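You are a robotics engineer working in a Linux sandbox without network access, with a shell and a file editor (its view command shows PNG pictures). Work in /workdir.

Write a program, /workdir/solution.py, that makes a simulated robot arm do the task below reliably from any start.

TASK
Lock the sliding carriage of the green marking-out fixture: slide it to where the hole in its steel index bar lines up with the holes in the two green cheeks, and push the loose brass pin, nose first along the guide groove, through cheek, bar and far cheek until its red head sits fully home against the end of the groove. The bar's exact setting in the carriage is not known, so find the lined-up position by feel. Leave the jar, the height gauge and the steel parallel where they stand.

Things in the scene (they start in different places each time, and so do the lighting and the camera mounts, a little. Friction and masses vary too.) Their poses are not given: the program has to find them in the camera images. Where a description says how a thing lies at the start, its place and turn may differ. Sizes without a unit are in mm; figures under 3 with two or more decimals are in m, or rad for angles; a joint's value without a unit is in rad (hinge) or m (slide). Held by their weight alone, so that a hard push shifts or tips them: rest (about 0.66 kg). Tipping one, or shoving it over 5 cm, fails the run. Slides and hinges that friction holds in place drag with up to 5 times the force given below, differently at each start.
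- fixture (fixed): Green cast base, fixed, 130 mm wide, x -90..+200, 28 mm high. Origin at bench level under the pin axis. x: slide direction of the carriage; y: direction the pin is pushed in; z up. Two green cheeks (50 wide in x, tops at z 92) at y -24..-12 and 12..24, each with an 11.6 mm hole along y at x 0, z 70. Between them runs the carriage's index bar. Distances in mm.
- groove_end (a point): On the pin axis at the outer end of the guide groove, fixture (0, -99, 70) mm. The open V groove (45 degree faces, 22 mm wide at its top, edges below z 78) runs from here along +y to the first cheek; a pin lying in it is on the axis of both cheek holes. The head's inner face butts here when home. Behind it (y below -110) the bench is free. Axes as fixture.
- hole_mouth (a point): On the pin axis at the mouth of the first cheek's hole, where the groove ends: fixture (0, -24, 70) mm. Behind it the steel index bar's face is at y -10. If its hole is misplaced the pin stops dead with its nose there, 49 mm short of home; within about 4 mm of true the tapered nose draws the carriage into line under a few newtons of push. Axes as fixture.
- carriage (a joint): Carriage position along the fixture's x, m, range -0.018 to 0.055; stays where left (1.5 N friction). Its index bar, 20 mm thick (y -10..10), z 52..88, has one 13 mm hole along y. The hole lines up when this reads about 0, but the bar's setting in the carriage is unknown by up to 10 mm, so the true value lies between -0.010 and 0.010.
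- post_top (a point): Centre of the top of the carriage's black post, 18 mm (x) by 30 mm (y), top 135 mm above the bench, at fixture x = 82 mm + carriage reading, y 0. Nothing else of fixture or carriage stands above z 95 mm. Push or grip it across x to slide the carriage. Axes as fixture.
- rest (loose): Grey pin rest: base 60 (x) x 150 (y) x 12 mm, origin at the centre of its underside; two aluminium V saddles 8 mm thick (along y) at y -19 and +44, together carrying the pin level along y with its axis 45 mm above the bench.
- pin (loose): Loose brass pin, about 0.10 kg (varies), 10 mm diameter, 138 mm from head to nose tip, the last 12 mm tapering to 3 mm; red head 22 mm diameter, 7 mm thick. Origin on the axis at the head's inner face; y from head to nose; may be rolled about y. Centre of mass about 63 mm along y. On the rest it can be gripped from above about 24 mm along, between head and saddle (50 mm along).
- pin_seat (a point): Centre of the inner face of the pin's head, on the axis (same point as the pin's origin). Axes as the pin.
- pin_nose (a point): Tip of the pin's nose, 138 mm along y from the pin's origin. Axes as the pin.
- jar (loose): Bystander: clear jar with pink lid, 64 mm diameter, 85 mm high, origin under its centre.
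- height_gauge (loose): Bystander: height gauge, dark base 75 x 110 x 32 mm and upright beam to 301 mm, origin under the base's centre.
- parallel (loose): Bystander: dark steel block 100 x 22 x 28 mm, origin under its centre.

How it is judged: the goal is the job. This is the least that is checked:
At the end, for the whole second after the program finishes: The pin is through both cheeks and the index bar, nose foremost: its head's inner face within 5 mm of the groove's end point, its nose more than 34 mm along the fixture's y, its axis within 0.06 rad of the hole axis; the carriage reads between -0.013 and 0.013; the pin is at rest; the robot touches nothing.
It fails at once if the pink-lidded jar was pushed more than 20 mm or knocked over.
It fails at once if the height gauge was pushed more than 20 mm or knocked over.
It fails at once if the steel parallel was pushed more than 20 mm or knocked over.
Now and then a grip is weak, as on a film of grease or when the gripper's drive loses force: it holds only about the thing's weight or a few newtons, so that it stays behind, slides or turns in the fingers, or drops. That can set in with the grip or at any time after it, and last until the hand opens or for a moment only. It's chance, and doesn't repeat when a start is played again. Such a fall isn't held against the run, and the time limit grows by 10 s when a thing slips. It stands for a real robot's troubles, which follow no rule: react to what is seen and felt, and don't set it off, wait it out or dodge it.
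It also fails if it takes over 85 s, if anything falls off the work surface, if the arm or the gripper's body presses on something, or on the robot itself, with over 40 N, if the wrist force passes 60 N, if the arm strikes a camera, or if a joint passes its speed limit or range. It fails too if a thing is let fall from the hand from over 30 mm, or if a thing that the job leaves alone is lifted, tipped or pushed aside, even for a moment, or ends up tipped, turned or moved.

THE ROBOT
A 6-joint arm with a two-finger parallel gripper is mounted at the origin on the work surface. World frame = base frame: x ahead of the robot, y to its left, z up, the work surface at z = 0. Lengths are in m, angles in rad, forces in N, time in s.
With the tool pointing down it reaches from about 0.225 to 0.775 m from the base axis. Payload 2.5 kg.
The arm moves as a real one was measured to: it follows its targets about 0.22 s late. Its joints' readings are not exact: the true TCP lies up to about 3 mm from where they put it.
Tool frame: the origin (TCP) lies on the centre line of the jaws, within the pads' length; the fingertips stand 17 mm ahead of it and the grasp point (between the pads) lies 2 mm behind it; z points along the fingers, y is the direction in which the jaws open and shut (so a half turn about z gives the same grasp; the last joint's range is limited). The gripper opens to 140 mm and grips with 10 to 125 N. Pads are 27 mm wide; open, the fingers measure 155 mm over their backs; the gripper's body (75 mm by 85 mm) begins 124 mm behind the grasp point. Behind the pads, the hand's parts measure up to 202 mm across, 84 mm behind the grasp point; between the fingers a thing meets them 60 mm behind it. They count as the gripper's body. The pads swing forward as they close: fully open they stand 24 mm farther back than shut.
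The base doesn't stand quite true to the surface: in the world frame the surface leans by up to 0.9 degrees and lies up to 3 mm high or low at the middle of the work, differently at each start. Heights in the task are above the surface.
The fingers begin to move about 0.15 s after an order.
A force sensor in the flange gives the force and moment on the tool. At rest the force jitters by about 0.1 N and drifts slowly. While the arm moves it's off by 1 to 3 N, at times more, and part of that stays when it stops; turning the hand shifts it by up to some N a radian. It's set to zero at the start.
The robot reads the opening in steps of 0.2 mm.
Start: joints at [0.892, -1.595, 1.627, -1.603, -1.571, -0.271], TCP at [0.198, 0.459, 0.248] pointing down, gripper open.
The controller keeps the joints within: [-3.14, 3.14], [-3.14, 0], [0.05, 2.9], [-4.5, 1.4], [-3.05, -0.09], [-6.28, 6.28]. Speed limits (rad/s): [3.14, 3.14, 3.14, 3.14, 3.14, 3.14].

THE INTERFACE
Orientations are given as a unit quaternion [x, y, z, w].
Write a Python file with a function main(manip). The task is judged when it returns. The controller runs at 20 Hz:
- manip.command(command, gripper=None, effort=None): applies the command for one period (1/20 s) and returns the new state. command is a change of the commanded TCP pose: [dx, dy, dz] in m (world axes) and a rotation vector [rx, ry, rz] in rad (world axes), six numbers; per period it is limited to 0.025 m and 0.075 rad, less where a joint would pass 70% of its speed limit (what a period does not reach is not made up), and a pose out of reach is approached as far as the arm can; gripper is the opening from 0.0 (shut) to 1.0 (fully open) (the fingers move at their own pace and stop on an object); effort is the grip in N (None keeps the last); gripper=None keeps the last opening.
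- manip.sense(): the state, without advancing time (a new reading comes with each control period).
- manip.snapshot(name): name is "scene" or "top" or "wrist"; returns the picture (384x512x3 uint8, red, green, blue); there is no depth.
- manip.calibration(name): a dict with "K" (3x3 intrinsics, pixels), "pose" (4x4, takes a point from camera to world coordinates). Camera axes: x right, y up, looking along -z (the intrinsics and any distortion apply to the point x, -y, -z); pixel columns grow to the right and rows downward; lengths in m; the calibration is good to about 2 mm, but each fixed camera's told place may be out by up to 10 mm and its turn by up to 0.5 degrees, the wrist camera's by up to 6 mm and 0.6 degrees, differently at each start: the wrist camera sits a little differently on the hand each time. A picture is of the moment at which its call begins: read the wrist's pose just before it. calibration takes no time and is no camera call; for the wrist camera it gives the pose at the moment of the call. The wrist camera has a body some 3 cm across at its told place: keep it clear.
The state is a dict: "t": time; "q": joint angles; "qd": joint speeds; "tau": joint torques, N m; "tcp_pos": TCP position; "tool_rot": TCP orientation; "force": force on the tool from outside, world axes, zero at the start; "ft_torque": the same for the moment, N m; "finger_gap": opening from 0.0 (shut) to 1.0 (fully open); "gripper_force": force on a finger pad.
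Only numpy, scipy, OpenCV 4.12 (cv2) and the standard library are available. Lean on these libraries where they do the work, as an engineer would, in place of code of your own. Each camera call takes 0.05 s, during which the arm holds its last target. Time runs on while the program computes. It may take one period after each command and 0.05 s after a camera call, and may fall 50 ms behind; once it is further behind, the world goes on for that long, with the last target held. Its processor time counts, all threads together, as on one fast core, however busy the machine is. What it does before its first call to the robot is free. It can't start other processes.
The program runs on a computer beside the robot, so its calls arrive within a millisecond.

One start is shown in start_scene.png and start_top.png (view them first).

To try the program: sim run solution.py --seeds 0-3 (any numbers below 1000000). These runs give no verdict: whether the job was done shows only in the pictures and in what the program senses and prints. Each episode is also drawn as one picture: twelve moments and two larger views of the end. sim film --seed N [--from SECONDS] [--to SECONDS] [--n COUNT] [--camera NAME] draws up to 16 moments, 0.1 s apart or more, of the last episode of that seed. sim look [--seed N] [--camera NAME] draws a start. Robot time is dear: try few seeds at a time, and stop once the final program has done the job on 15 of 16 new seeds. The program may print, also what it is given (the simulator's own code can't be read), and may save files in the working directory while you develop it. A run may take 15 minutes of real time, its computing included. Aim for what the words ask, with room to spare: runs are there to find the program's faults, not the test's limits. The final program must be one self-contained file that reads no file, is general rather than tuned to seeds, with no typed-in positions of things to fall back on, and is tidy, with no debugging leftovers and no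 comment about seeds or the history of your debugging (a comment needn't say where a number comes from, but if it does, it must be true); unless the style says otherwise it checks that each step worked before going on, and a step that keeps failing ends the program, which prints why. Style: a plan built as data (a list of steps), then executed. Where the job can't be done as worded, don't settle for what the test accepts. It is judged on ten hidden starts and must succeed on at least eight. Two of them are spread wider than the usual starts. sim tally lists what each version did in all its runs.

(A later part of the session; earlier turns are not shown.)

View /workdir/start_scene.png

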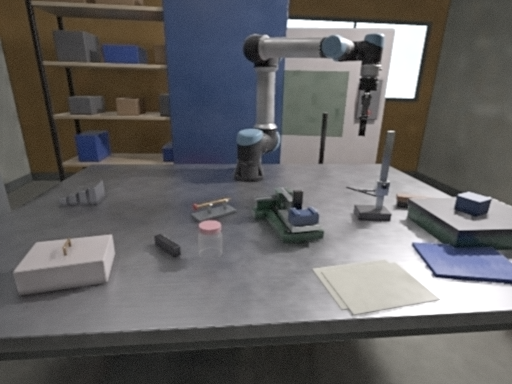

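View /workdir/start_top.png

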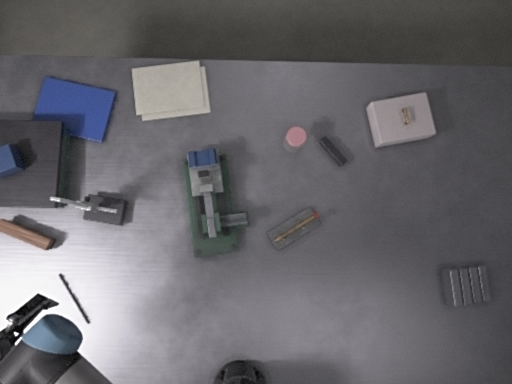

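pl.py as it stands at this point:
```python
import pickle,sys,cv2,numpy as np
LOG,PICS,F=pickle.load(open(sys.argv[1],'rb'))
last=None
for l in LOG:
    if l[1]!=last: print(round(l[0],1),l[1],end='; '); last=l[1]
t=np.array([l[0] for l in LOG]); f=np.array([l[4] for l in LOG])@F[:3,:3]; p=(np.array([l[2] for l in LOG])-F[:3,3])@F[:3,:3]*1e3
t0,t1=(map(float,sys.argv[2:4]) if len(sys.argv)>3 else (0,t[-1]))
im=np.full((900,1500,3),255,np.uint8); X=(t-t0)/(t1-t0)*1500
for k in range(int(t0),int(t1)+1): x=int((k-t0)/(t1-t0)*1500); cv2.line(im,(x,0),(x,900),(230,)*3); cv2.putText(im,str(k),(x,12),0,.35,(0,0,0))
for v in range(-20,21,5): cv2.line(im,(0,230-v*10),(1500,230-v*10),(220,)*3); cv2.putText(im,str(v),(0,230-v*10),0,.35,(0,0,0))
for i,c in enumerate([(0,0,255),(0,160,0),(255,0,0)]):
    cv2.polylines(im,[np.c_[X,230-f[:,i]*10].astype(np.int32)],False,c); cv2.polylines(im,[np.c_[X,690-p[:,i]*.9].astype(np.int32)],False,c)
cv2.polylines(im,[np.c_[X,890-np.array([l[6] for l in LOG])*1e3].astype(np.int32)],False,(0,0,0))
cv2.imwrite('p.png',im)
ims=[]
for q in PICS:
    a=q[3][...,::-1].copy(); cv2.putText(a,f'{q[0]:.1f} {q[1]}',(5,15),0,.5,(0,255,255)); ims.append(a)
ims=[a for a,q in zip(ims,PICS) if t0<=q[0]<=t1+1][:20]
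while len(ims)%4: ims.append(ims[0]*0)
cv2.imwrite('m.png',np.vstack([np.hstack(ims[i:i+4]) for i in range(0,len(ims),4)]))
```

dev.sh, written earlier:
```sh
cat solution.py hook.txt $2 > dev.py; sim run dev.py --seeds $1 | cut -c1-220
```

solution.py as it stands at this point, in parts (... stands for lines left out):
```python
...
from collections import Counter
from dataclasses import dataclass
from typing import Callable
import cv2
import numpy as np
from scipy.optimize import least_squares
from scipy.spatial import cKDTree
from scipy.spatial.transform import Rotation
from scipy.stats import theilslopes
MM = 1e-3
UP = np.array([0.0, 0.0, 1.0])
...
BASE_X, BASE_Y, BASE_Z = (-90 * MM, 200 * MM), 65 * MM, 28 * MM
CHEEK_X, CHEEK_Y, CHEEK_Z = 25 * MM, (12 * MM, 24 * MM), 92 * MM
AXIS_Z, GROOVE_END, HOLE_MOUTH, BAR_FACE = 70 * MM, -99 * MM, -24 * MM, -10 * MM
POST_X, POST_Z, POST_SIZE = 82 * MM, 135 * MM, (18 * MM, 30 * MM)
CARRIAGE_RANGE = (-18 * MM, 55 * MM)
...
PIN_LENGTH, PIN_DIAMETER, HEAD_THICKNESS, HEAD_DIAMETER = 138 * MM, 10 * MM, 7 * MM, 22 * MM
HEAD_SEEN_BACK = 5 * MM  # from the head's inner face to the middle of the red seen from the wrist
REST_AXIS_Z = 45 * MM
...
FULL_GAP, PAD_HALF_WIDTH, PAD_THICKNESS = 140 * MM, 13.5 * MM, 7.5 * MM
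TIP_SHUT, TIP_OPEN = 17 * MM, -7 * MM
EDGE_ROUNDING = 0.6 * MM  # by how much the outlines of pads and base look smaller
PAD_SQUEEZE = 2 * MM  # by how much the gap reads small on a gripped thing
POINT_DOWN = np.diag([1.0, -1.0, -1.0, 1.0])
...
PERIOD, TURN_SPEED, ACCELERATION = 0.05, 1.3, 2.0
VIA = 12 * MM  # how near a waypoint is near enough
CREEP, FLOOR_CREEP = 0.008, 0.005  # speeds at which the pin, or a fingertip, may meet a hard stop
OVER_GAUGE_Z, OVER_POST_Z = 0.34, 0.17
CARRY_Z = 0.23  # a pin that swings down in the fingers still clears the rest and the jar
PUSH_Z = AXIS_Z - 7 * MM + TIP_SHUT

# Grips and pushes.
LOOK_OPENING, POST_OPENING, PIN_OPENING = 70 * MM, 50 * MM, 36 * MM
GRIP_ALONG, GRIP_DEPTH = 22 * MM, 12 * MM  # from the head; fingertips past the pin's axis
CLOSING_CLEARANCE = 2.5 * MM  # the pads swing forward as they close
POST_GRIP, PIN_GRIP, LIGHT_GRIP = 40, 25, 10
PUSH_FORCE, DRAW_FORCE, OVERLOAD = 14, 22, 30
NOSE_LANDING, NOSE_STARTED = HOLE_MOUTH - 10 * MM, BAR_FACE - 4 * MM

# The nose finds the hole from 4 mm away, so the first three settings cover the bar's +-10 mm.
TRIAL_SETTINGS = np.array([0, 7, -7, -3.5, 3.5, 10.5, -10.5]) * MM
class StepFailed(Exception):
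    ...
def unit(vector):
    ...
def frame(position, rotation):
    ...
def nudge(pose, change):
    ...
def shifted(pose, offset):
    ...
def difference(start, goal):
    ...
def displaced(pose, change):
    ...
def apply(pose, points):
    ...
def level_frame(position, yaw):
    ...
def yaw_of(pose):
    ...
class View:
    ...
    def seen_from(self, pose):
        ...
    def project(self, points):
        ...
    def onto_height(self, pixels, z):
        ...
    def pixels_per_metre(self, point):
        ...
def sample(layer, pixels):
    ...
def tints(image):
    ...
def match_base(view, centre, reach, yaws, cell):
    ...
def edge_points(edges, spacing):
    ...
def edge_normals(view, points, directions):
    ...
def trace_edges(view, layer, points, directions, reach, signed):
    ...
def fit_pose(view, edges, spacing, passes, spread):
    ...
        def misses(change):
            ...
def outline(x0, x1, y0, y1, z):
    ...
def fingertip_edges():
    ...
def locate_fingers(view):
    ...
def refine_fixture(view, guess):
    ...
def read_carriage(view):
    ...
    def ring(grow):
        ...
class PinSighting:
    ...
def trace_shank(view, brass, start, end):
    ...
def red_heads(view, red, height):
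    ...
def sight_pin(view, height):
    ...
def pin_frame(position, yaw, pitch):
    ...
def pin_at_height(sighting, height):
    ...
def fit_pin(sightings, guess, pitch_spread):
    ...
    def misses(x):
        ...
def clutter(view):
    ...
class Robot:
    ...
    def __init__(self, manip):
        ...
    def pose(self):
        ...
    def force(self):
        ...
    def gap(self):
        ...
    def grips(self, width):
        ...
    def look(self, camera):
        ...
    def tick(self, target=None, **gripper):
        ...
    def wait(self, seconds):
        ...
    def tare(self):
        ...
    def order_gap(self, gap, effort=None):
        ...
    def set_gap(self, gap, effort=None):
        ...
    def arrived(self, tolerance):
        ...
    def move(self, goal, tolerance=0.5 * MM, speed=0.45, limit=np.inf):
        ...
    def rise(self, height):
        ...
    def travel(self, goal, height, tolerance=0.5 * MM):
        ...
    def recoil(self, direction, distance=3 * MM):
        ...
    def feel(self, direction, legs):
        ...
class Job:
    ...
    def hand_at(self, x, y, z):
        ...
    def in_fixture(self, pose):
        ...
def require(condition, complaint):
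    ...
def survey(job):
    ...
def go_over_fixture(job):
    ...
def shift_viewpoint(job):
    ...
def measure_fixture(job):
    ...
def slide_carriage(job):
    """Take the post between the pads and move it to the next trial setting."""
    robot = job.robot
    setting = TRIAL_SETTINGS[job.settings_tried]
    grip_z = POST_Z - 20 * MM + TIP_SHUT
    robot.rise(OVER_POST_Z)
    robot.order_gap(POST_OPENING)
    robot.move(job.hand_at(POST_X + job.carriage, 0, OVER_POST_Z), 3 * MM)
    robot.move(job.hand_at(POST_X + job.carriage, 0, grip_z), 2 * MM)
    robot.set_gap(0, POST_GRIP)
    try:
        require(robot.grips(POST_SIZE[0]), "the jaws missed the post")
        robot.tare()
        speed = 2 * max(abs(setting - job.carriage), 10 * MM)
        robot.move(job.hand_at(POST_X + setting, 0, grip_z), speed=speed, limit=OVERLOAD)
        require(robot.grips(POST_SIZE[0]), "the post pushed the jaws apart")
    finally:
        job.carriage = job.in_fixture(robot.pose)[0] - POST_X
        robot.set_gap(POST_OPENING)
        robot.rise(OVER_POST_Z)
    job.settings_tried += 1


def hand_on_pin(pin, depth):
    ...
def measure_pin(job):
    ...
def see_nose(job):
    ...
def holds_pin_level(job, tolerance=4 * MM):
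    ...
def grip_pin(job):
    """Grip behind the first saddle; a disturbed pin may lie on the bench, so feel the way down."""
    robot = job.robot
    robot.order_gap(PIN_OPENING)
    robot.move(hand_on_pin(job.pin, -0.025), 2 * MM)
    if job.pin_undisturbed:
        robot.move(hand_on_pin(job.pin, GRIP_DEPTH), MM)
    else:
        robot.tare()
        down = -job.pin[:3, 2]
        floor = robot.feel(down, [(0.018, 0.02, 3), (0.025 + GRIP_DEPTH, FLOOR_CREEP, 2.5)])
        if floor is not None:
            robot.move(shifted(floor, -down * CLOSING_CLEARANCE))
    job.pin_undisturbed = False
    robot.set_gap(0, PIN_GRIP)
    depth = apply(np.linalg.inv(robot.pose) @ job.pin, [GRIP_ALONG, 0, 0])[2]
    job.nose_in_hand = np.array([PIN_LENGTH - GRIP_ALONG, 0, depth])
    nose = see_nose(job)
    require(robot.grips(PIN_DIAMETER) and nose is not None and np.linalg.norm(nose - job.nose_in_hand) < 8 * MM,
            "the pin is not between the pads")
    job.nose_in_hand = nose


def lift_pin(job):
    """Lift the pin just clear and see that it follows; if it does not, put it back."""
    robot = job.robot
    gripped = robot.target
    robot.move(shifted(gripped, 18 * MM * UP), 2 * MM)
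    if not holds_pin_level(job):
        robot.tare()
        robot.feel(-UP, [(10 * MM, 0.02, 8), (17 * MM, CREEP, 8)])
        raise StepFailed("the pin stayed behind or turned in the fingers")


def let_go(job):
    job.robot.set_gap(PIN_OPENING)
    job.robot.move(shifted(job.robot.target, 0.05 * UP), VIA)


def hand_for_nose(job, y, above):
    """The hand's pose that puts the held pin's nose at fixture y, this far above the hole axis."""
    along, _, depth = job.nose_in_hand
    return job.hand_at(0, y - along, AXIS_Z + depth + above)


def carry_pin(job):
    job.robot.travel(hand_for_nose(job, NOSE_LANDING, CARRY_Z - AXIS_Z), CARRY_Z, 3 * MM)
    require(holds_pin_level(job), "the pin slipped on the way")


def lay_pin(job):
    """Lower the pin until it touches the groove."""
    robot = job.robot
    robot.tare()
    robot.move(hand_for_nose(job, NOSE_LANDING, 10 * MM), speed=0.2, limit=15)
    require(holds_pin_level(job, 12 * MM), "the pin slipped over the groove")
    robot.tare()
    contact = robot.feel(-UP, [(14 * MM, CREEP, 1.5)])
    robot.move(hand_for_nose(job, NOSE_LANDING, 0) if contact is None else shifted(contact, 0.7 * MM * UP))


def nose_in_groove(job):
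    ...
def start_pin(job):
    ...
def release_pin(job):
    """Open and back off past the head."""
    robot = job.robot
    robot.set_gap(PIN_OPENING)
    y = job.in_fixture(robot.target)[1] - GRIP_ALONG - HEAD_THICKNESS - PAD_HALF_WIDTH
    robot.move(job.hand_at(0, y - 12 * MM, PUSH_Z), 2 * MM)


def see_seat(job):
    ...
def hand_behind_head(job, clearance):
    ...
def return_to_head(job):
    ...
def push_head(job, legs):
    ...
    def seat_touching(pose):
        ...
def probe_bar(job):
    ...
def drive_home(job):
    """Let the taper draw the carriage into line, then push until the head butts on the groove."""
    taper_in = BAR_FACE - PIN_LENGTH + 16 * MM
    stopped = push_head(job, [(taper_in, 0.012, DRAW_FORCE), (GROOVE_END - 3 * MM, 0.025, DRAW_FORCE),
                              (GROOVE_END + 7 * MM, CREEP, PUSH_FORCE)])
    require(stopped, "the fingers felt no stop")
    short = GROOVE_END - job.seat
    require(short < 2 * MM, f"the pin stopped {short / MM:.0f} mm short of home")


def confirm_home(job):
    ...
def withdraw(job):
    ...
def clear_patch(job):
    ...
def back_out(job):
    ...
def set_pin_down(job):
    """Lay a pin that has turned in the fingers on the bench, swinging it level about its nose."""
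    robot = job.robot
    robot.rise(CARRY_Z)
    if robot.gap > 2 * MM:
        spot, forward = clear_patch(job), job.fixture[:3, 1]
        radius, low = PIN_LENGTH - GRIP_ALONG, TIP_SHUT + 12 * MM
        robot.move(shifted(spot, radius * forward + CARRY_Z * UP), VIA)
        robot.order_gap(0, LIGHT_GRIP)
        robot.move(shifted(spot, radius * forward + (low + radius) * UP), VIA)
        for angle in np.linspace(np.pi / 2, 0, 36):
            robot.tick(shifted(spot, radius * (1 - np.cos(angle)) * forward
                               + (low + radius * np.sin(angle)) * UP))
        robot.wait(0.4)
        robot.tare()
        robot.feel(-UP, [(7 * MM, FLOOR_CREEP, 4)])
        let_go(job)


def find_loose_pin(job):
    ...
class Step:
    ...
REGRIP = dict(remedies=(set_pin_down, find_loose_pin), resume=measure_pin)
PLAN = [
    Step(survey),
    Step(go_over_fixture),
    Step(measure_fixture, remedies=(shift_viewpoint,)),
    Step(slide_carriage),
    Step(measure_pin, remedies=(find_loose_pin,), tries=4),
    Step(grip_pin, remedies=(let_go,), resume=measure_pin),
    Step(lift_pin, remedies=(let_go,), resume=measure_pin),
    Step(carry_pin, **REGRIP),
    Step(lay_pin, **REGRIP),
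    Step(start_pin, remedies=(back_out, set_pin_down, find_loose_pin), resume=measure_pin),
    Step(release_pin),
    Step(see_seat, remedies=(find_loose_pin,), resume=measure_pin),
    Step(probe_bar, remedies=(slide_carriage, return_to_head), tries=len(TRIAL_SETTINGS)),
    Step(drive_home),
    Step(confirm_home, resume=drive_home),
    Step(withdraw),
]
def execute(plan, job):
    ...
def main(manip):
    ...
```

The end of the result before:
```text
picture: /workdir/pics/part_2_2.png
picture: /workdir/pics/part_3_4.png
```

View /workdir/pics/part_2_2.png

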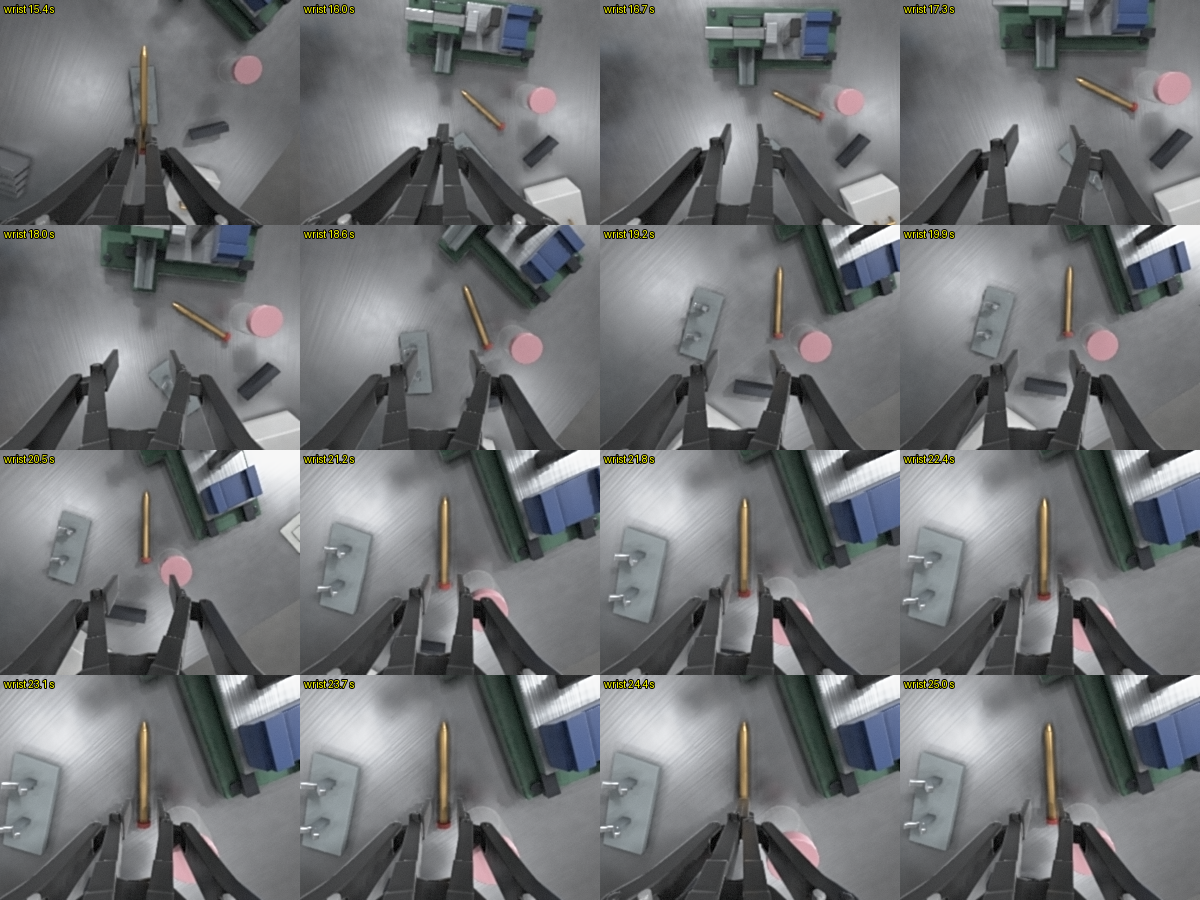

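```bash
cd /workdir; python3 - <<'E'
s=open('solution.py').read()
def rep(a,b):
    global s
    assert s.count(a)==1,(a,s.count(a)); s=s.replace(a,b)
def between(a,b,new):
    global s
    i=s.index(a); j=s.index(b,i); s=s[:i]+new+s[j:]
between("CARRY_Z =","\n","CARRY_Z, CARRY_SPEED = 0.11, 0.3  # height of the carried pin's axis: just over everything on the way")
rep("22 * MM, 12 * MM  # from","22 * MM, 17 * MM  # from")
rep("CLOSING_CLEARANCE = 2.5","CLOSING_CLEARANCE = 1.5")
rep("LOOK_OPENING, POST_OPENING, PIN_OPENING = 70 * MM, 50 * MM, 36 * MM","LOOK_OPENING, POST_OPENING, HEAD_OPENING, SHANK_OPENING = 70 * MM, 50 * MM, 36 * MM, 24 * MM")
rep("robot.order_gap(PIN_OPENING)","robot.order_gap(SHANK_OPENING)")
rep("job.robot.set_gap(PIN_OPENING)","job.robot.set_gap(SHANK_OPENING)")
rep("robot.set_gap(PIN_OPENING)","robot.set_gap(HEAD_OPENING)")
between("def carry_pin","def lay_pin",'''def carry_pin(job):
    """Bring the pin into line with the groove, stopping short of the fixture to look at it."""
    robot = job.robot
    goal = hand_for_nose(job, GROOVE_END - 15 * MM, CARRY_Z - AXIS_Z)
    robot.rise(goal[2, 3])
    robot.move(goal, 3 * MM, CARRY_SPEED)
    require(holds_pin_level(job), "the pin slipped on the way")


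''')
rep('''NOSE_LANDING, 10 * MM), speed=0.2, limit=15)''','''NOSE_LANDING, 10 * MM), speed=0.15, limit=12)''')
rep("[(14 * MM, CREEP, 1.5)]","[(18 * MM, CREEP, 1.5)]")
rep('''    if not holds_pin_level(job):
''','''    if not holds_pin_level(job) or robot.state["gripper_force"] < PIN_GRIP / 2:
''')
rep('"the pin stayed behind or turned in the fingers"','"the grip is weak, or the pin stayed behind or turned in it"')
rep('''    robot.rise(CARRY_Z)
    if''','''    robot.rise(OVER_POST_Z)
    if''')
rep('''        robot.move(shifted(spot, radius * forward + CARRY_Z * UP), VIA)
        robot.order_gap(0, LIGHT_GRIP)
        robot.move(shifted(spot, radius * forward + (low + radius) * UP), VIA)
''','''        robot.move(shifted(spot, radius * forward + (low + radius) * UP), VIA, CARRY_SPEED)
        robot.order_gap(0, LIGHT_GRIP)
''')
open('solution.py','w').write(s)
E
sed -i 's/def see_nose(job):\n//' hook.txt
python3 - <<'E'
s=open('/workdir/hook.txt').read()
s=s.replace("    finally:\n","""    finally:
        w=[l[0] for l in LOG if l[1] in('lift_pin','carry_pin','lay_pin','start_pin') and l[7]<15]
        if w: print('LOW PAD FORCE',round(w[0],2),round(w[-1],2),len(w))
""")
s=s.replace("peak(tool)","pk")
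open('/workdir/hook.txt','w').write(s)
E
sh dev.sh 102,114,127,131,101,125,126,130 | grep -v drawn
```

```text
seed 102: ran (31.15 s, 0.05 s of it while the program computed)
  peaks (forces smoothed over 0.04 s; joint_speed as a share of its limit): {'wrist_N': 17.13, 'joint_speed': 0.43}
  printed:
    4.3 measure_fixture [566.4  63.3  -2.1] yaw -6.4 c 40.5 cam [ 1.9 -0.   5.6]
    11.3 measure_pin [ 547.6 -229.3   41.2] yaw 111.8 pitch -0.0
    13.2 grip_pin nose [115.8  -0.3   0.1] gap 8.4
    13.8 lift_pin nose [115.8  -0.3   0.1] gap 8.4
    15.2 carry_pin nose [117.4  -0.3   0.1] gap 8.4
         feel lay_pin 8.7 pk [ 0.2 -2.2 -3. ] [  -0.1 -149.9   71.4]
    18.8 lay_pin nose [117.7  -0.1   0.1] gap 8.4
         feel start_pin None pk [-0.9 -0.1  0.9] 
    21.2 start_pin ng -32.7 ng -20.6
    22.4 see_seat seat -153.9
         feel probe_bar None pk [-0.5  0.7  0.3] 
    25.8 probe_bar seat -139.2
         feel drive_home 40.6 pk [-18.   -0.8   1.1] [   0.1 -118.9   80.2]
    29.1 drive_home seat -98.4
    29.1 confirm_home seat -98.8
    The pin is home and the carriage is locked.
    d/r_257.pkl
seed 114: ran (31.86 s, 0.06 s of it while the program computed)
  peaks (forces smoothed over 0.04 s; joint_speed as a share of its limit): {'wrist_N': 16.08, 'joint_speed': 0.43}
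  printed:
    4.5 measure_fixture [519.8 -38.3  -4.2] yaw 7.4 c 38.5 cam [-2.1  0.1  3.6]
    12.0 measure_pin [ 492.  -375.4   46.1] yaw 53.6 pitch 0.0
    13.9 grip_pin nose [115.5   0.4   0.1] gap 8.4
    14.5 lift_pin nose [115.3   0.5   0.1] gap 8.4
    16.2 carry_pin nose [116.7   0.4   0.1] gap 8.4
         feel lay_pin 7.9 pk [ 0.4 -1.  -3.7] [  -0.1 -149.4   72.2]
    19.7 lay_pin nose [116.2   0.5   0.1] gap 8.4
         feel start_pin None pk [ 0.5  0.6 -0.7] 
    22.2 start_pin ng -32.8 ng -21.2
    23.4 see_seat seat -153.7
         feel probe_bar None pk [-2.2 -0.3 -0. ] 
    26.7 probe_bar seat -139.4
         feel drive_home 39.6 pk [-17.1   1.3   1.7] [   0.2 -119.9   80.5]
    29.9 drive_home seat -99.4
    29.9 confirm_home seat -100.0
    The pin is home and the carriage is locked.
    d/r_79703.pkl
seed 127: ran (31.85 s, 0.05 s of it while the program computed)
  peaks (forces smoothed over 0.04 s; joint_speed as a share of its limit): {'wrist_N': 16.33, 'joint_speed': 0.43}
  printed:
    4.4 measure_fixture [562.3  16.5  -2.3] yaw 14.4 c 29.5 cam [-1.3 -2.2  2.6]
    11.8 measure_pin [ 417.1 -318.2   39.8] yaw 79.2 pitch -0.0
    13.7 grip_pin nose [116.    0.3   0.1] gap 8.4
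    14.3 lift_pin nose [114.2   1.    0.1] gap 8.4
    16.3 carry_pin nose [115.1   1.1   0.1] gap 8.4
         feel lay_pin 6.3 pk [-0.6  0.7 -2.1] [  -0.1 -150.    73.8]
    19.6 lay_pin nose [114.8   1.4   0.1] gap 8.4
         feel start_pin None pk [-1.3  0.5 -0.8] 
    22.1 start_pin ng -34.4 ng -21.8
    23.3 see_seat seat -152.7
         feel probe_bar None pk [-1.2  0.2 -0.2] 
    26.6 probe_bar seat -139.2
         feel drive_home 40.6 pk [-17.2   0.6   1.6] [  -0.  -118.9   80.5]
    29.9 drive_home seat -98.4
    29.9 confirm_home seat -99.2
    The pin is home and the carriage is locked.
    d/r_71614.pkl
seed 131: ran (49.85 s, 0.05 s of it while the program computed)
  peaks (forces smoothed over 0.04 s; joint_speed as a share of its limit): {'wrist_N': 15.21, 'joint_speed': 0.47}
  printed:
    4.5 measure_fixture [569.9   5.9  -0.5] yaw -11.3 c 22.8 cam [ 2.1 -1.9  2.4]
    11.8 measure_pin [ 443.7 -313.3   45.9] yaw 112.6 pitch -0.0
    13.6 grip_pin nose [115.5   0.    0.1] gap 8.2
    14.2 lift_pin nose [115.3   0.2   0.1] gap 8.2
    15.8 carry_pin nose [116.7   0.1   0.1] gap 8.2
         feel lay_pin 8.4 pk [ 0.5 -1.4 -2.3] [  -0.1 -149.5   71.7]
    19.4 lay_pin nose [116.1   0.1   0.1] gap 8.2
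         feel start_pin None pk [-1.  -0.4  0.3] 
    21.8 start_pin ng -33.2 ng -21.5
    23.0 see_seat seat -153.4
         feel probe_bar 9.4 pk [-15.8   0.2   0.5] [   0.1 -168.6   80.3]
    25.9 FAIL probe_bar: the nose stopped on the bar with the carriage at 1 mm
         feel probe_bar 4.0 pk [-15.9   0.7   0.3] [   0.1 -168.6   80.3]
    34.6 FAIL probe_bar: the nose stopped on the bar with the carriage at 7 mm
         feel probe_bar None pk [0.1 0.9 0.6] 
    44.8 probe_bar seat -139.3
         feel drive_home 39.3 pk [-16.    1.2   2. ] [   0.1 -120.2   80.2]
    47.9 drive_home seat -99.7
    47.9 confirm_home seat -100.0
    The pin is home and the carriage is locked.
    d/r_77679.pkl
seed 101: ran (51.0 s, 0.05 s of it while the program computed)
  peaks (forces smoothed over 0.04 s; joint_speed as a share of its limit): {'wrist_N': 17.42, 'joint_speed': 0.37}
  printed:
    4.4 measure_fixture [605.1  65.4  -6.3] yaw 3.9 c 30.3 cam [-3.2  1.1 -1.6]
    12.1 measure_pin [ 458.3 -344.6   43.5] yaw 97.2 pitch -0.0
    13.9 grip_pin nose [115.9  -0.2   0.1] gap 8.4
    14.5 lift_pin nose [115.6  -0.4   0.1] gap 8.4
    16.6 carry_pin nose [116.3  -0.3   0.1] gap 8.4
         feel lay_pin 5.4 pk [ 0.4  0.4 -2.6] [   0.  -149.8   74.7]
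    19.8 lay_pin nose [115.9  -0.4   0.1] gap 8.4
         feel start_pin None pk [-1.  -0.7 -0.1] 
    22.2 start_pin ng -33.4 ng -20.9
    23.4 see_seat seat -154.1
         feel probe_bar 11.4 pk [-16.    0.5   0.4] [  -0.  -167.2   80.3]
    26.6 FAIL probe_bar: the nose stopped on the bar with the carriage at 1 mm
         feel probe_bar 4.0 pk [-16.   -0.2   0.5] [  -0.  -167.2   80.3]
    35.5 FAIL probe_bar: the nose stopped on the bar with the carriage at 7 mm
         feel probe_bar None pk [ 0.  -0.3 -1.1] 
    45.6 probe_bar seat -139.2
         feel drive_home 40.8 pk [-17.8   1.    2.8] [   0.  -118.7   80.2]
    49.0 drive_home seat -98.2
    49.0 confirm_home seat -99.8
    The pin is home and the carriage is locked.
    d/r_339.pkl
seed 125: ran (50.0 s, 0.05 s of it while the program computed)
  peaks (forces smoothed over 0.04 s; joint_speed as a share of its limit): {'wrist_N': 15.77, 'joint_speed': 0.32}
  printed:
    4.2 measure_fixture [603.7 109.1  -0.3] yaw -10.8 c 23.3 cam [-0.   2.1  0.2]
    11.7 measure_pin [ 572.1 -277.3   43.3] yaw 86.4 pitch 0.0
    13.6 grip_pin nose [116.1   0.6   0.1] gap 8.4
    14.2 lift_pin nose [114.7   0.8   0.1] gap 8.4
    15.8 carry_pin nose [115.8   0.9   0.1] gap 8.4
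         feel lay_pin 4.6 pk [-1.1  0.3 -2.3] [   0.  -150.1   75.5]
    18.9 lay_pin nose [115.5   0.8   0.1] gap 8.4
         feel start_pin None pk [-1.5  0.2  0.3] 
    21.4 start_pin ng -33.5 ng -21.1
    22.6 see_seat seat -153.3
         feel probe_bar 11.3 pk [-15.6  -0.6  -0.8] [   0.1 -166.5   80.1]
    25.7 FAIL probe_bar: the nose stopped on the bar with the carriage at 1 mm
         feel probe_bar 3.5 pk [-16.4  -0.6   0.1] [   0.1 -167.    80.1]
    34.7 FAIL probe_bar: the nose stopped on the bar with the carriage at 7 mm
         feel probe_bar None pk [-1.2 -0.9  0.6] 
    44.7 probe_bar seat -139.2
         feel drive_home 40.9 pk [-16.6  -2.7  -1.4] [   0.1 -118.6   80.1]
    48.0 drive_home seat -98.1
    48.0 confirm_home seat -98.8
    The pin is home and the carriage is locked.
    d/r_98456.pkl
seed 126: ran (42.55 s, 0.05 s of it while the program computed)
  peaks (forces smoothed over 0.04 s; joint_speed as a share of its limit): {'wrist_N': 17.27, 'joint_speed': 0.46}
  printed:
    3.8 measure_fixture [490.3 249.6  -4.5] yaw 17.0 c 24.5 cam [-1.  -1.3  1.6]
    12.0 measure_pin [ 462.4 -359.4   46.6] yaw 55.3 pitch -0.0
    13.8 grip_pin nose [116.2  -0.4   0.2] gap 8.4
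    14.4 lift_pin nose [116.   -0.6   0.2] gap 8.4
    17.1 carry_pin nose [117.6  -0.3   0.2] gap 8.4
         feel lay_pin 8.7 pk [ 0.2 -1.  -2.9] [  -0.1 -150.2   71.5]
    20.8 lay_pin nose [118.   -0.2   0.2] gap 8.4
         feel start_pin None pk [-1.1  0.2  0.1] 
    23.2 start_pin ng -32.8 ng -21.3
    24.4 see_seat seat -154.8
         feel probe_bar 11.6 pk [-15.8  -0.5   0.9] [   0.1 -167.7   80.3]
    27.4 FAIL probe_bar: the nose stopped on the bar with the carriage at 1 mm
         feel probe_bar None pk [-1.  -0.2  0.3] 
    37.2 probe_bar seat -139.2
         feel drive_home 40.3 pk [-17.6  -1.1   1.8] [  -0.1 -119.2   80.2]
    40.5 drive_home seat -98.7
    40.5 confirm_home seat -100.3
    The pin is home and the carriage is locked.
    d/r_38634.pkl
seed 130: ran (32.36 s, 0.06 s of it while the program computed)
  peaks (forces smoothed over 0.04 s; joint_speed as a share of its limit): {'wrist_N': 16.6, 'joint_speed': 0.39}
  printed:
    4.0 measure_fixture [499.8 113.3   2.6] yaw -2.6 c 42.0 cam [-3.4  5.8  1.3]
    11.8 measure_pin [ 512.9 -400.7   44.4] yaw 56.6 pitch 0.0
    13.7 grip_pin nose [116.5  -0.3   0.1] gap 8.4
    14.3 lift_pin nose [116.4  -0.3   0.1] gap 8.4
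    16.5 carry_pin nose [117.9  -0.    0.1] gap 8.4
         feel lay_pin 9.1 pk [ 0.3 -2.6 -2.3] [  -0.1 -150.6   71. ]
    20.1 lay_pin nose [117.6  -0.2   0.1] gap 8.4
         feel start_pin None pk [0.3 0.5 0.8] 
    22.6 start_pin ng -33.6 ng -21.6
    23.8 see_seat seat -153.5
         feel probe_bar None pk [-0.8 -1.   0.1] 
    27.2 probe_bar seat -139.2
         feel drive_home 40.1 pk [-17.5  -1.7   0.4] [   0.1 -119.4   80.2]
    30.4 drive_home seat -98.9
    30.4 confirm_home seat -99.3
    The pin is home and the carriage is locked.
    d/r_37949.pkl
8 run
```

```bash
cd /workdir; sed -i 's/require(short < 2 \* MM/require(short < 3 * MM/' solution.py; python3 - <<'E'
s=open('inj.txt').read()
i=s.index('CASES=');j=s.index('ST=')
s=s[:i]+'''CASES={2:('carry_pin',0.9,9.8,0.3),3:('carry_pin',0.6,9.65,None),4:('lay_pin',0.7,9.8,None),5:('lay_pin',2.0,9.92,None),6:('lay_pin',1.2,10.3,0.5)}
XS={2:532,3:415,4:481,5:603,6:501}
'''+s[j:]
s=s.replace("        elif dur and","        elif ST.setdefault('z',[]).append(self.state['gripper_force']<.05) or not dur and sum(ST['z'][-8:])==8: ST['done']=True; g=dict(gripper=0.)\n        elif dur and")
open('inj.txt','w').write(s)
E
sh dev.sh 2-6 inj.txt | grep -v -e probe_bar -e drive_home
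```

```text
seed 2: ran (50.0 s, 0.05 s of it while the program computed)
  peaks (forces smoothed over 0.04 s; joint_speed as a share of its limit): {'wrist_N': 17.04, 'joint_speed': 0.46}
  printed:
    4.2 measure_fixture [532.3  69.1  -0.4] yaw -13.3 c 38.3 cam [-4.7  1.8  1. ]
    CASE ('carry_pin', 0.9, 9.8, 0.3)
    11.6 measure_pin [ 589.1 -330.9   42.3] yaw 122.3 pitch 0.0
    13.4 grip_pin nose [115.4  -0.4   0.1] gap 8.2
    14.1 lift_pin nose [115.6  -0.6   0.1] gap 8.2
    15.9 FAIL carry_pin: the pin slipped on the way nose [83.7  1.9  0.1] gap 8.4
         feel set_pin_down 4.2 pk [  2.3  -4.3 -14.1] [ -99.5 -319.6   24.8]
    23.4 find_loose_pin [ 356.3 -240.2   20. ] yaw 76.9 pitch -0.0
    25.7 measure_pin [ 356.1 -240.6    8. ] yaw 76.9 pitch 1.8
         feel grip_pin 33.9 pk [  3.4  -4.9 -15.2] [-100.  -319.3   24.8]
    32.0 grip_pin nose [115.2  -0.9   9.7] gap 7.9
    32.6 lift_pin nose [114.9  -0.5   9.7] gap 7.9
    34.4 carry_pin nose [116.   -0.4   9.7] gap 7.9
         feel lay_pin 5.9 pk [ 0.  -1.  -2.5] [  -0.1 -149.3   83.8]
    37.6 lay_pin nose [115.4  -0.6   9.7] gap 7.9
         feel start_pin None pk [-1.   0.2  1.2] 
    40.1 start_pin ng -33.5 ng -21.3
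    41.3 see_seat seat -153.8
    48.0 confirm_home seat -99.5
    The pin is home and the carriage is locked.
    LOW PAD FORCE 15.2 15.45 6
    d/r_48688.pkl
seed 3: ran (31.65 s, 0.05 s of it while the program computed)
  peaks (forces smoothed over 0.04 s; joint_speed as a share of its limit): {'wrist_N': 16.76, 'joint_speed': 0.46}
  printed:
    3.9 measure_fixture [415.3 116.3  -4.9] yaw 2.9 c 22.8 cam [-0.4  0.3 -2.5]
    CASE ('carry_pin', 0.6, 9.65, None)
    11.6 measure_pin [ 383.1 -338.4   37.5] yaw 89.8 pitch -0.0
    13.4 grip_pin nose [116.3   0.6   0.1] gap 8.4
    14.1 lift_pin nose [115.4   0.6   0.1] gap 8.1
    16.0 carry_pin nose [116.6   0.4   0.1] gap 9.6
         feel lay_pin 6.6 pk [ 0.   1.1 -1.8] [   0.  -150.4   73.5]
    19.4 lay_pin nose [115.9   0.4   0.1] gap 9.6
         feel start_pin None pk [ 0.9  0.1 -0.5] 
    21.9 start_pin ng -34.1 ng -21.3
    23.1 see_seat seat -153.3
    29.6 confirm_home seat -99.3
    The pin is home and the carriage is locked.
    LOW PAD FORCE 13.65 21.85 140
    d/r_29386.pkl
seed 4: ran (33.1 s, 0.05 s of it while the program computed)
  peaks (forces smoothed over 0.04 s; joint_speed as a share of its limit): {'wrist_N': 18.65, 'joint_speed': 0.39}
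  printed:
    3.8 measure_fixture [481.2 216.1   2. ] yaw -13.6 c 38.3 cam [0.1 0.4 5. ]
    CASE ('lay_pin', 0.7, 9.8, None)
    11.4 measure_pin [ 560.8 -266.4   46.7] yaw 107.4 pitch 0.0
    13.2 grip_pin nose [116.1   0.1   0.1] gap 8.4
    13.8 lift_pin nose [116.2  -0.2   0.1] gap 8.4
    16.1 carry_pin nose [117.9  -0.2   0.1] gap 8.4
         feel lay_pin None pk [ 0.4 -1.1 -1.1] 
    21.1 lay_pin nose [113.9  -0.1   0.1] gap 9.8
         feel start_pin None pk [-0.2  1.4  0.5] 
    23.6 start_pin ng -34.4 ng -20.4
    24.7 see_seat seat -152.0
    31.1 confirm_home seat -98.7
    The pin is home and the carriage is locked.
    LOW PAD FORCE 17.0 23.55 130
    d/r_27692.pkl
seed 5: ran (81.65 s, 0.05 s of it while the program computed)
  peaks (forces smoothed over 0.04 s; joint_speed as a share of its limit): {'wrist_N': 18.59, 'joint_speed': 0.33}
  printed:
    4.3 measure_fixture [603.1  98.9  -0. ] yaw -7.1 c 24.3 cam [4.  1.7 2.8]
    CASE ('lay_pin', 2.0, 9.92, None)
    12.3 measure_pin [ 473.1 -455.9   38.6] yaw 99.1 pitch 0.0
    14.2 grip_pin nose [115.9  -0.1   0.1] gap 8.4
    14.8 lift_pin nose [115.7   0.3   0.1] gap 8.4
    17.2 carry_pin nose [116.8   0.2   0.1] gap 8.4
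         feel lay_pin 14.3 pk [ 0.5  0.9 -1.4] [  -0.  -150.2   65.8]
    21.6 lay_pin nose [116.6  -0.2   0.1] gap 8.4
         feel start_pin None pk [-2.7 -0.1  0.8] 
    24.1 start_pin ng -33.0 ng -20.8
    25.2 see_seat seat -158.7
    LOW PAD FORCE 19.45 24.05 92
    d/r_52869.pkl
seed 6: ran (54.66 s, 0.06 s of it while the program computed)
  peaks (forces smoothed over 0.04 s; joint_speed as a share of its limit): {'wrist_N': 17.75, 'joint_speed': 0.39}
  printed:
    4.1 measure_fixture [501.4 104.6  -0.5] yaw -4.2 c 51.3 cam [-0.9  2.2 -4.2]
    CASE ('lay_pin', 1.2, 10.3, 0.5)
    11.8 measure_pin [ 449.5 -383.8   45.7] yaw 86.4 pitch -0.0
    13.7 grip_pin nose [116.5   0.6   0.2] gap 8.4
    14.3 lift_pin nose [116.4   0.5   0.2] gap 8.4
    16.4 carry_pin nose [117.4   0.3   0.2] gap 8.4
         feel lay_pin -0.1 pk [ 0.3  1.3 -2.2] [   0.2 -150.6   80.3]
    18.9 lay_pin nose [116.7   2.4   0.2] gap 10.2
         feel start_pin 13.0 pk [-10.2   0.5  -3. ] [   0.6 -137.5   81.4]
    20.9 FAIL start_pin: the nose met the cheek beside its hole ng -32.0
         feel set_pin_down 3.3 pk [-3.5  1.1 10.2] [ 121.  -300.    25.7]
    29.2 find_loose_pin [ 597.2 -225.1   20. ] yaw 85.5 pitch -0.0
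    31.5 measure_pin [ 597.4 -225.6   11. ] yaw 85.6 pitch 3.3
         feel grip_pin 31.2 pk [ 0.9 -2.4 -6.5] [ 119.7 -299.6   22.9]
    37.3 grip_pin nose [116.2   0.1  12.4] gap 7.9
    37.9 lift_pin nose [116.   -0.   12.4] gap 7.9
    39.6 carry_pin nose [117.6   0.1  12.4] gap 7.9
         feel lay_pin 1.0 pk [ 0.4  0.1 -1.8] [   0.2 -150.3   91.5]
    42.3 lay_pin nose [114.3   0.4  12.4] gap 7.9
         feel start_pin None pk [-1.1  0.2 -0.9] 
    44.9 start_pin ng -34.6 ng -21.0
    46.1 see_seat seat -153.9
    52.7 confirm_home seat -99.3
    The pin is home and the carriage is locked.
    LOW PAD FORCE 17.76 18.26 10
    d/r_61970.pkl
seed 2 drawn, picture: /workdir/pics/film_36_2.png
seed 3 drawn, picture: /workdir/pics/film_36_3.png
seed 4 drawn, picture: /workdir/pics/film_36_4.png
seed 5 drawn, picture: /workdir/pics/film_36_5.png
seed 6 drawn, picture: /workdir/pics/film_36_6.png
5 run
```

```bash
cd /workdir; python3 - <<'E'
import pickle,numpy as np
L,P,F=pickle.load(open('d/r_52869.pkl','rb'))
for l in L:
    if l[1]=='probe_bar' and np.linalg.norm(l[4])>13: print(round(l[0],2),((l[2]-F[:3,3])@F[:3,:3]*1e3).round(1),(l[4]@F[:3,:3]).round(1))
E
sim film --seed 5 --from 19 --to 30 --n 16 --camera wrist;  python3 pl.py d/r_52869.pkl 17 32
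```

View /workdir/pics/film_36_5.png

View /workdir/m.png

```text
26.6 [   0.  -181.2   80.2] [  0.  -13.3  -0.6]
26.65 [   0.  -180.9   80.2] [ -0.  -16.4  -1. ]
26.7 [   0.  -180.7   80.2] [ -0.1 -19.3  -1. ]
26.75 [   0.  -180.8   80.2] [ -0.3 -17.1  -0.8]
35.2 [   0.  -181.2   80.1] [ -0.2 -13.5  -1.2]
35.25 [   0.  -181.    80.2] [  0.  -16.5  -1.3]
35.3 [   0.  -180.7   80.2] [ -0.2 -19.6  -1.7]
35.35 [   0.  -180.8   80.3] [ -0.3 -17.2  -1.2]
44.6 [   0.  -181.2   80.1] [ -0.2 -13.3  -0.4]
44.65 [   0.  -181.    80.2] [ -0.2 -16.4  -0.7]
44.7 [   0.  -180.7   80.2] [  0.2 -19.   -1.5]
44.75 [   0.  -180.8   80.3] [  0.3 -17.3  -1.5]
52.95 [   0.  -181.2   80.1] [ -0.2 -13.3  -0.8]
53.0 [   0.  -181.    80.2] [ -0.4 -16.2  -1.2]
53.05 [   0.  -180.7   80.2] [ -0.3 -19.3  -1.3]
53.1 [   0.  -180.8   80.2] [ -0.2 -16.9  -1.1]
61.65 [   0.  -181.2   80.1] [  0.1 -13.1  -0.7]
61.7 [   0.  -181.    80.2] [ -0.2 -16.3  -1.2]
61.75 [   0.  -180.7   80.2] [ -0.4 -19.3  -1.9]
61.8 [   0.  -180.8   80.2] [ -0.2 -17.2  -1.5]
70.4 [   0.  -181.    80.2] [ -0.6 -16.3  -0.4]
70.45 [   0.  -180.7   80.2] [ -0.2 -19.1  -1.2]
70.5 [   0.  -180.8   80.2] [ -0.4 -17.   -0.8]
79.75 [   0.  -181.2   80.2] [ -0.2 -13.1  -1.1]
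79.8 [   0.  -181.    80.2] [ -0.3 -16.   -0.9]
79.85 [   0.  -180.7   80.2] [ -0.4 -19.   -0.8]
79.9 [   0.  -180.8   80.2] [ -0.4 -16.9  -0.8]
picture: /workdir/pics/part_4_5.png
0.1 go_over_fixture; 4.4 slide_carriage; 9.2 measure_pin; 12.4 grip_pin; 14.2 lift_pin; 14.8 carry_pin; 17.4 lay_pin; 21.7 start_pin; 24.1 release_pin; 25.3 probe_bar; 27.2 slide_carriage; 32.2 return_to_head; 34.1 probe_bar; 35.9 slide_carriage; 41.6 return_to_head; 43.5 probe_bar; 45.2 slide_carriage; 50.0 return_to_head; 51.9 probe_bar; 53.6 slide_carriage; 58.6 return_to_head; 60.6 probe_bar; 62.3 slide_carriage; 67.3 return_to_head; 69.3 probe_bar; 71.0 slide_carriage; 76.8 return_to_head; 78.7 probe_bar;
```

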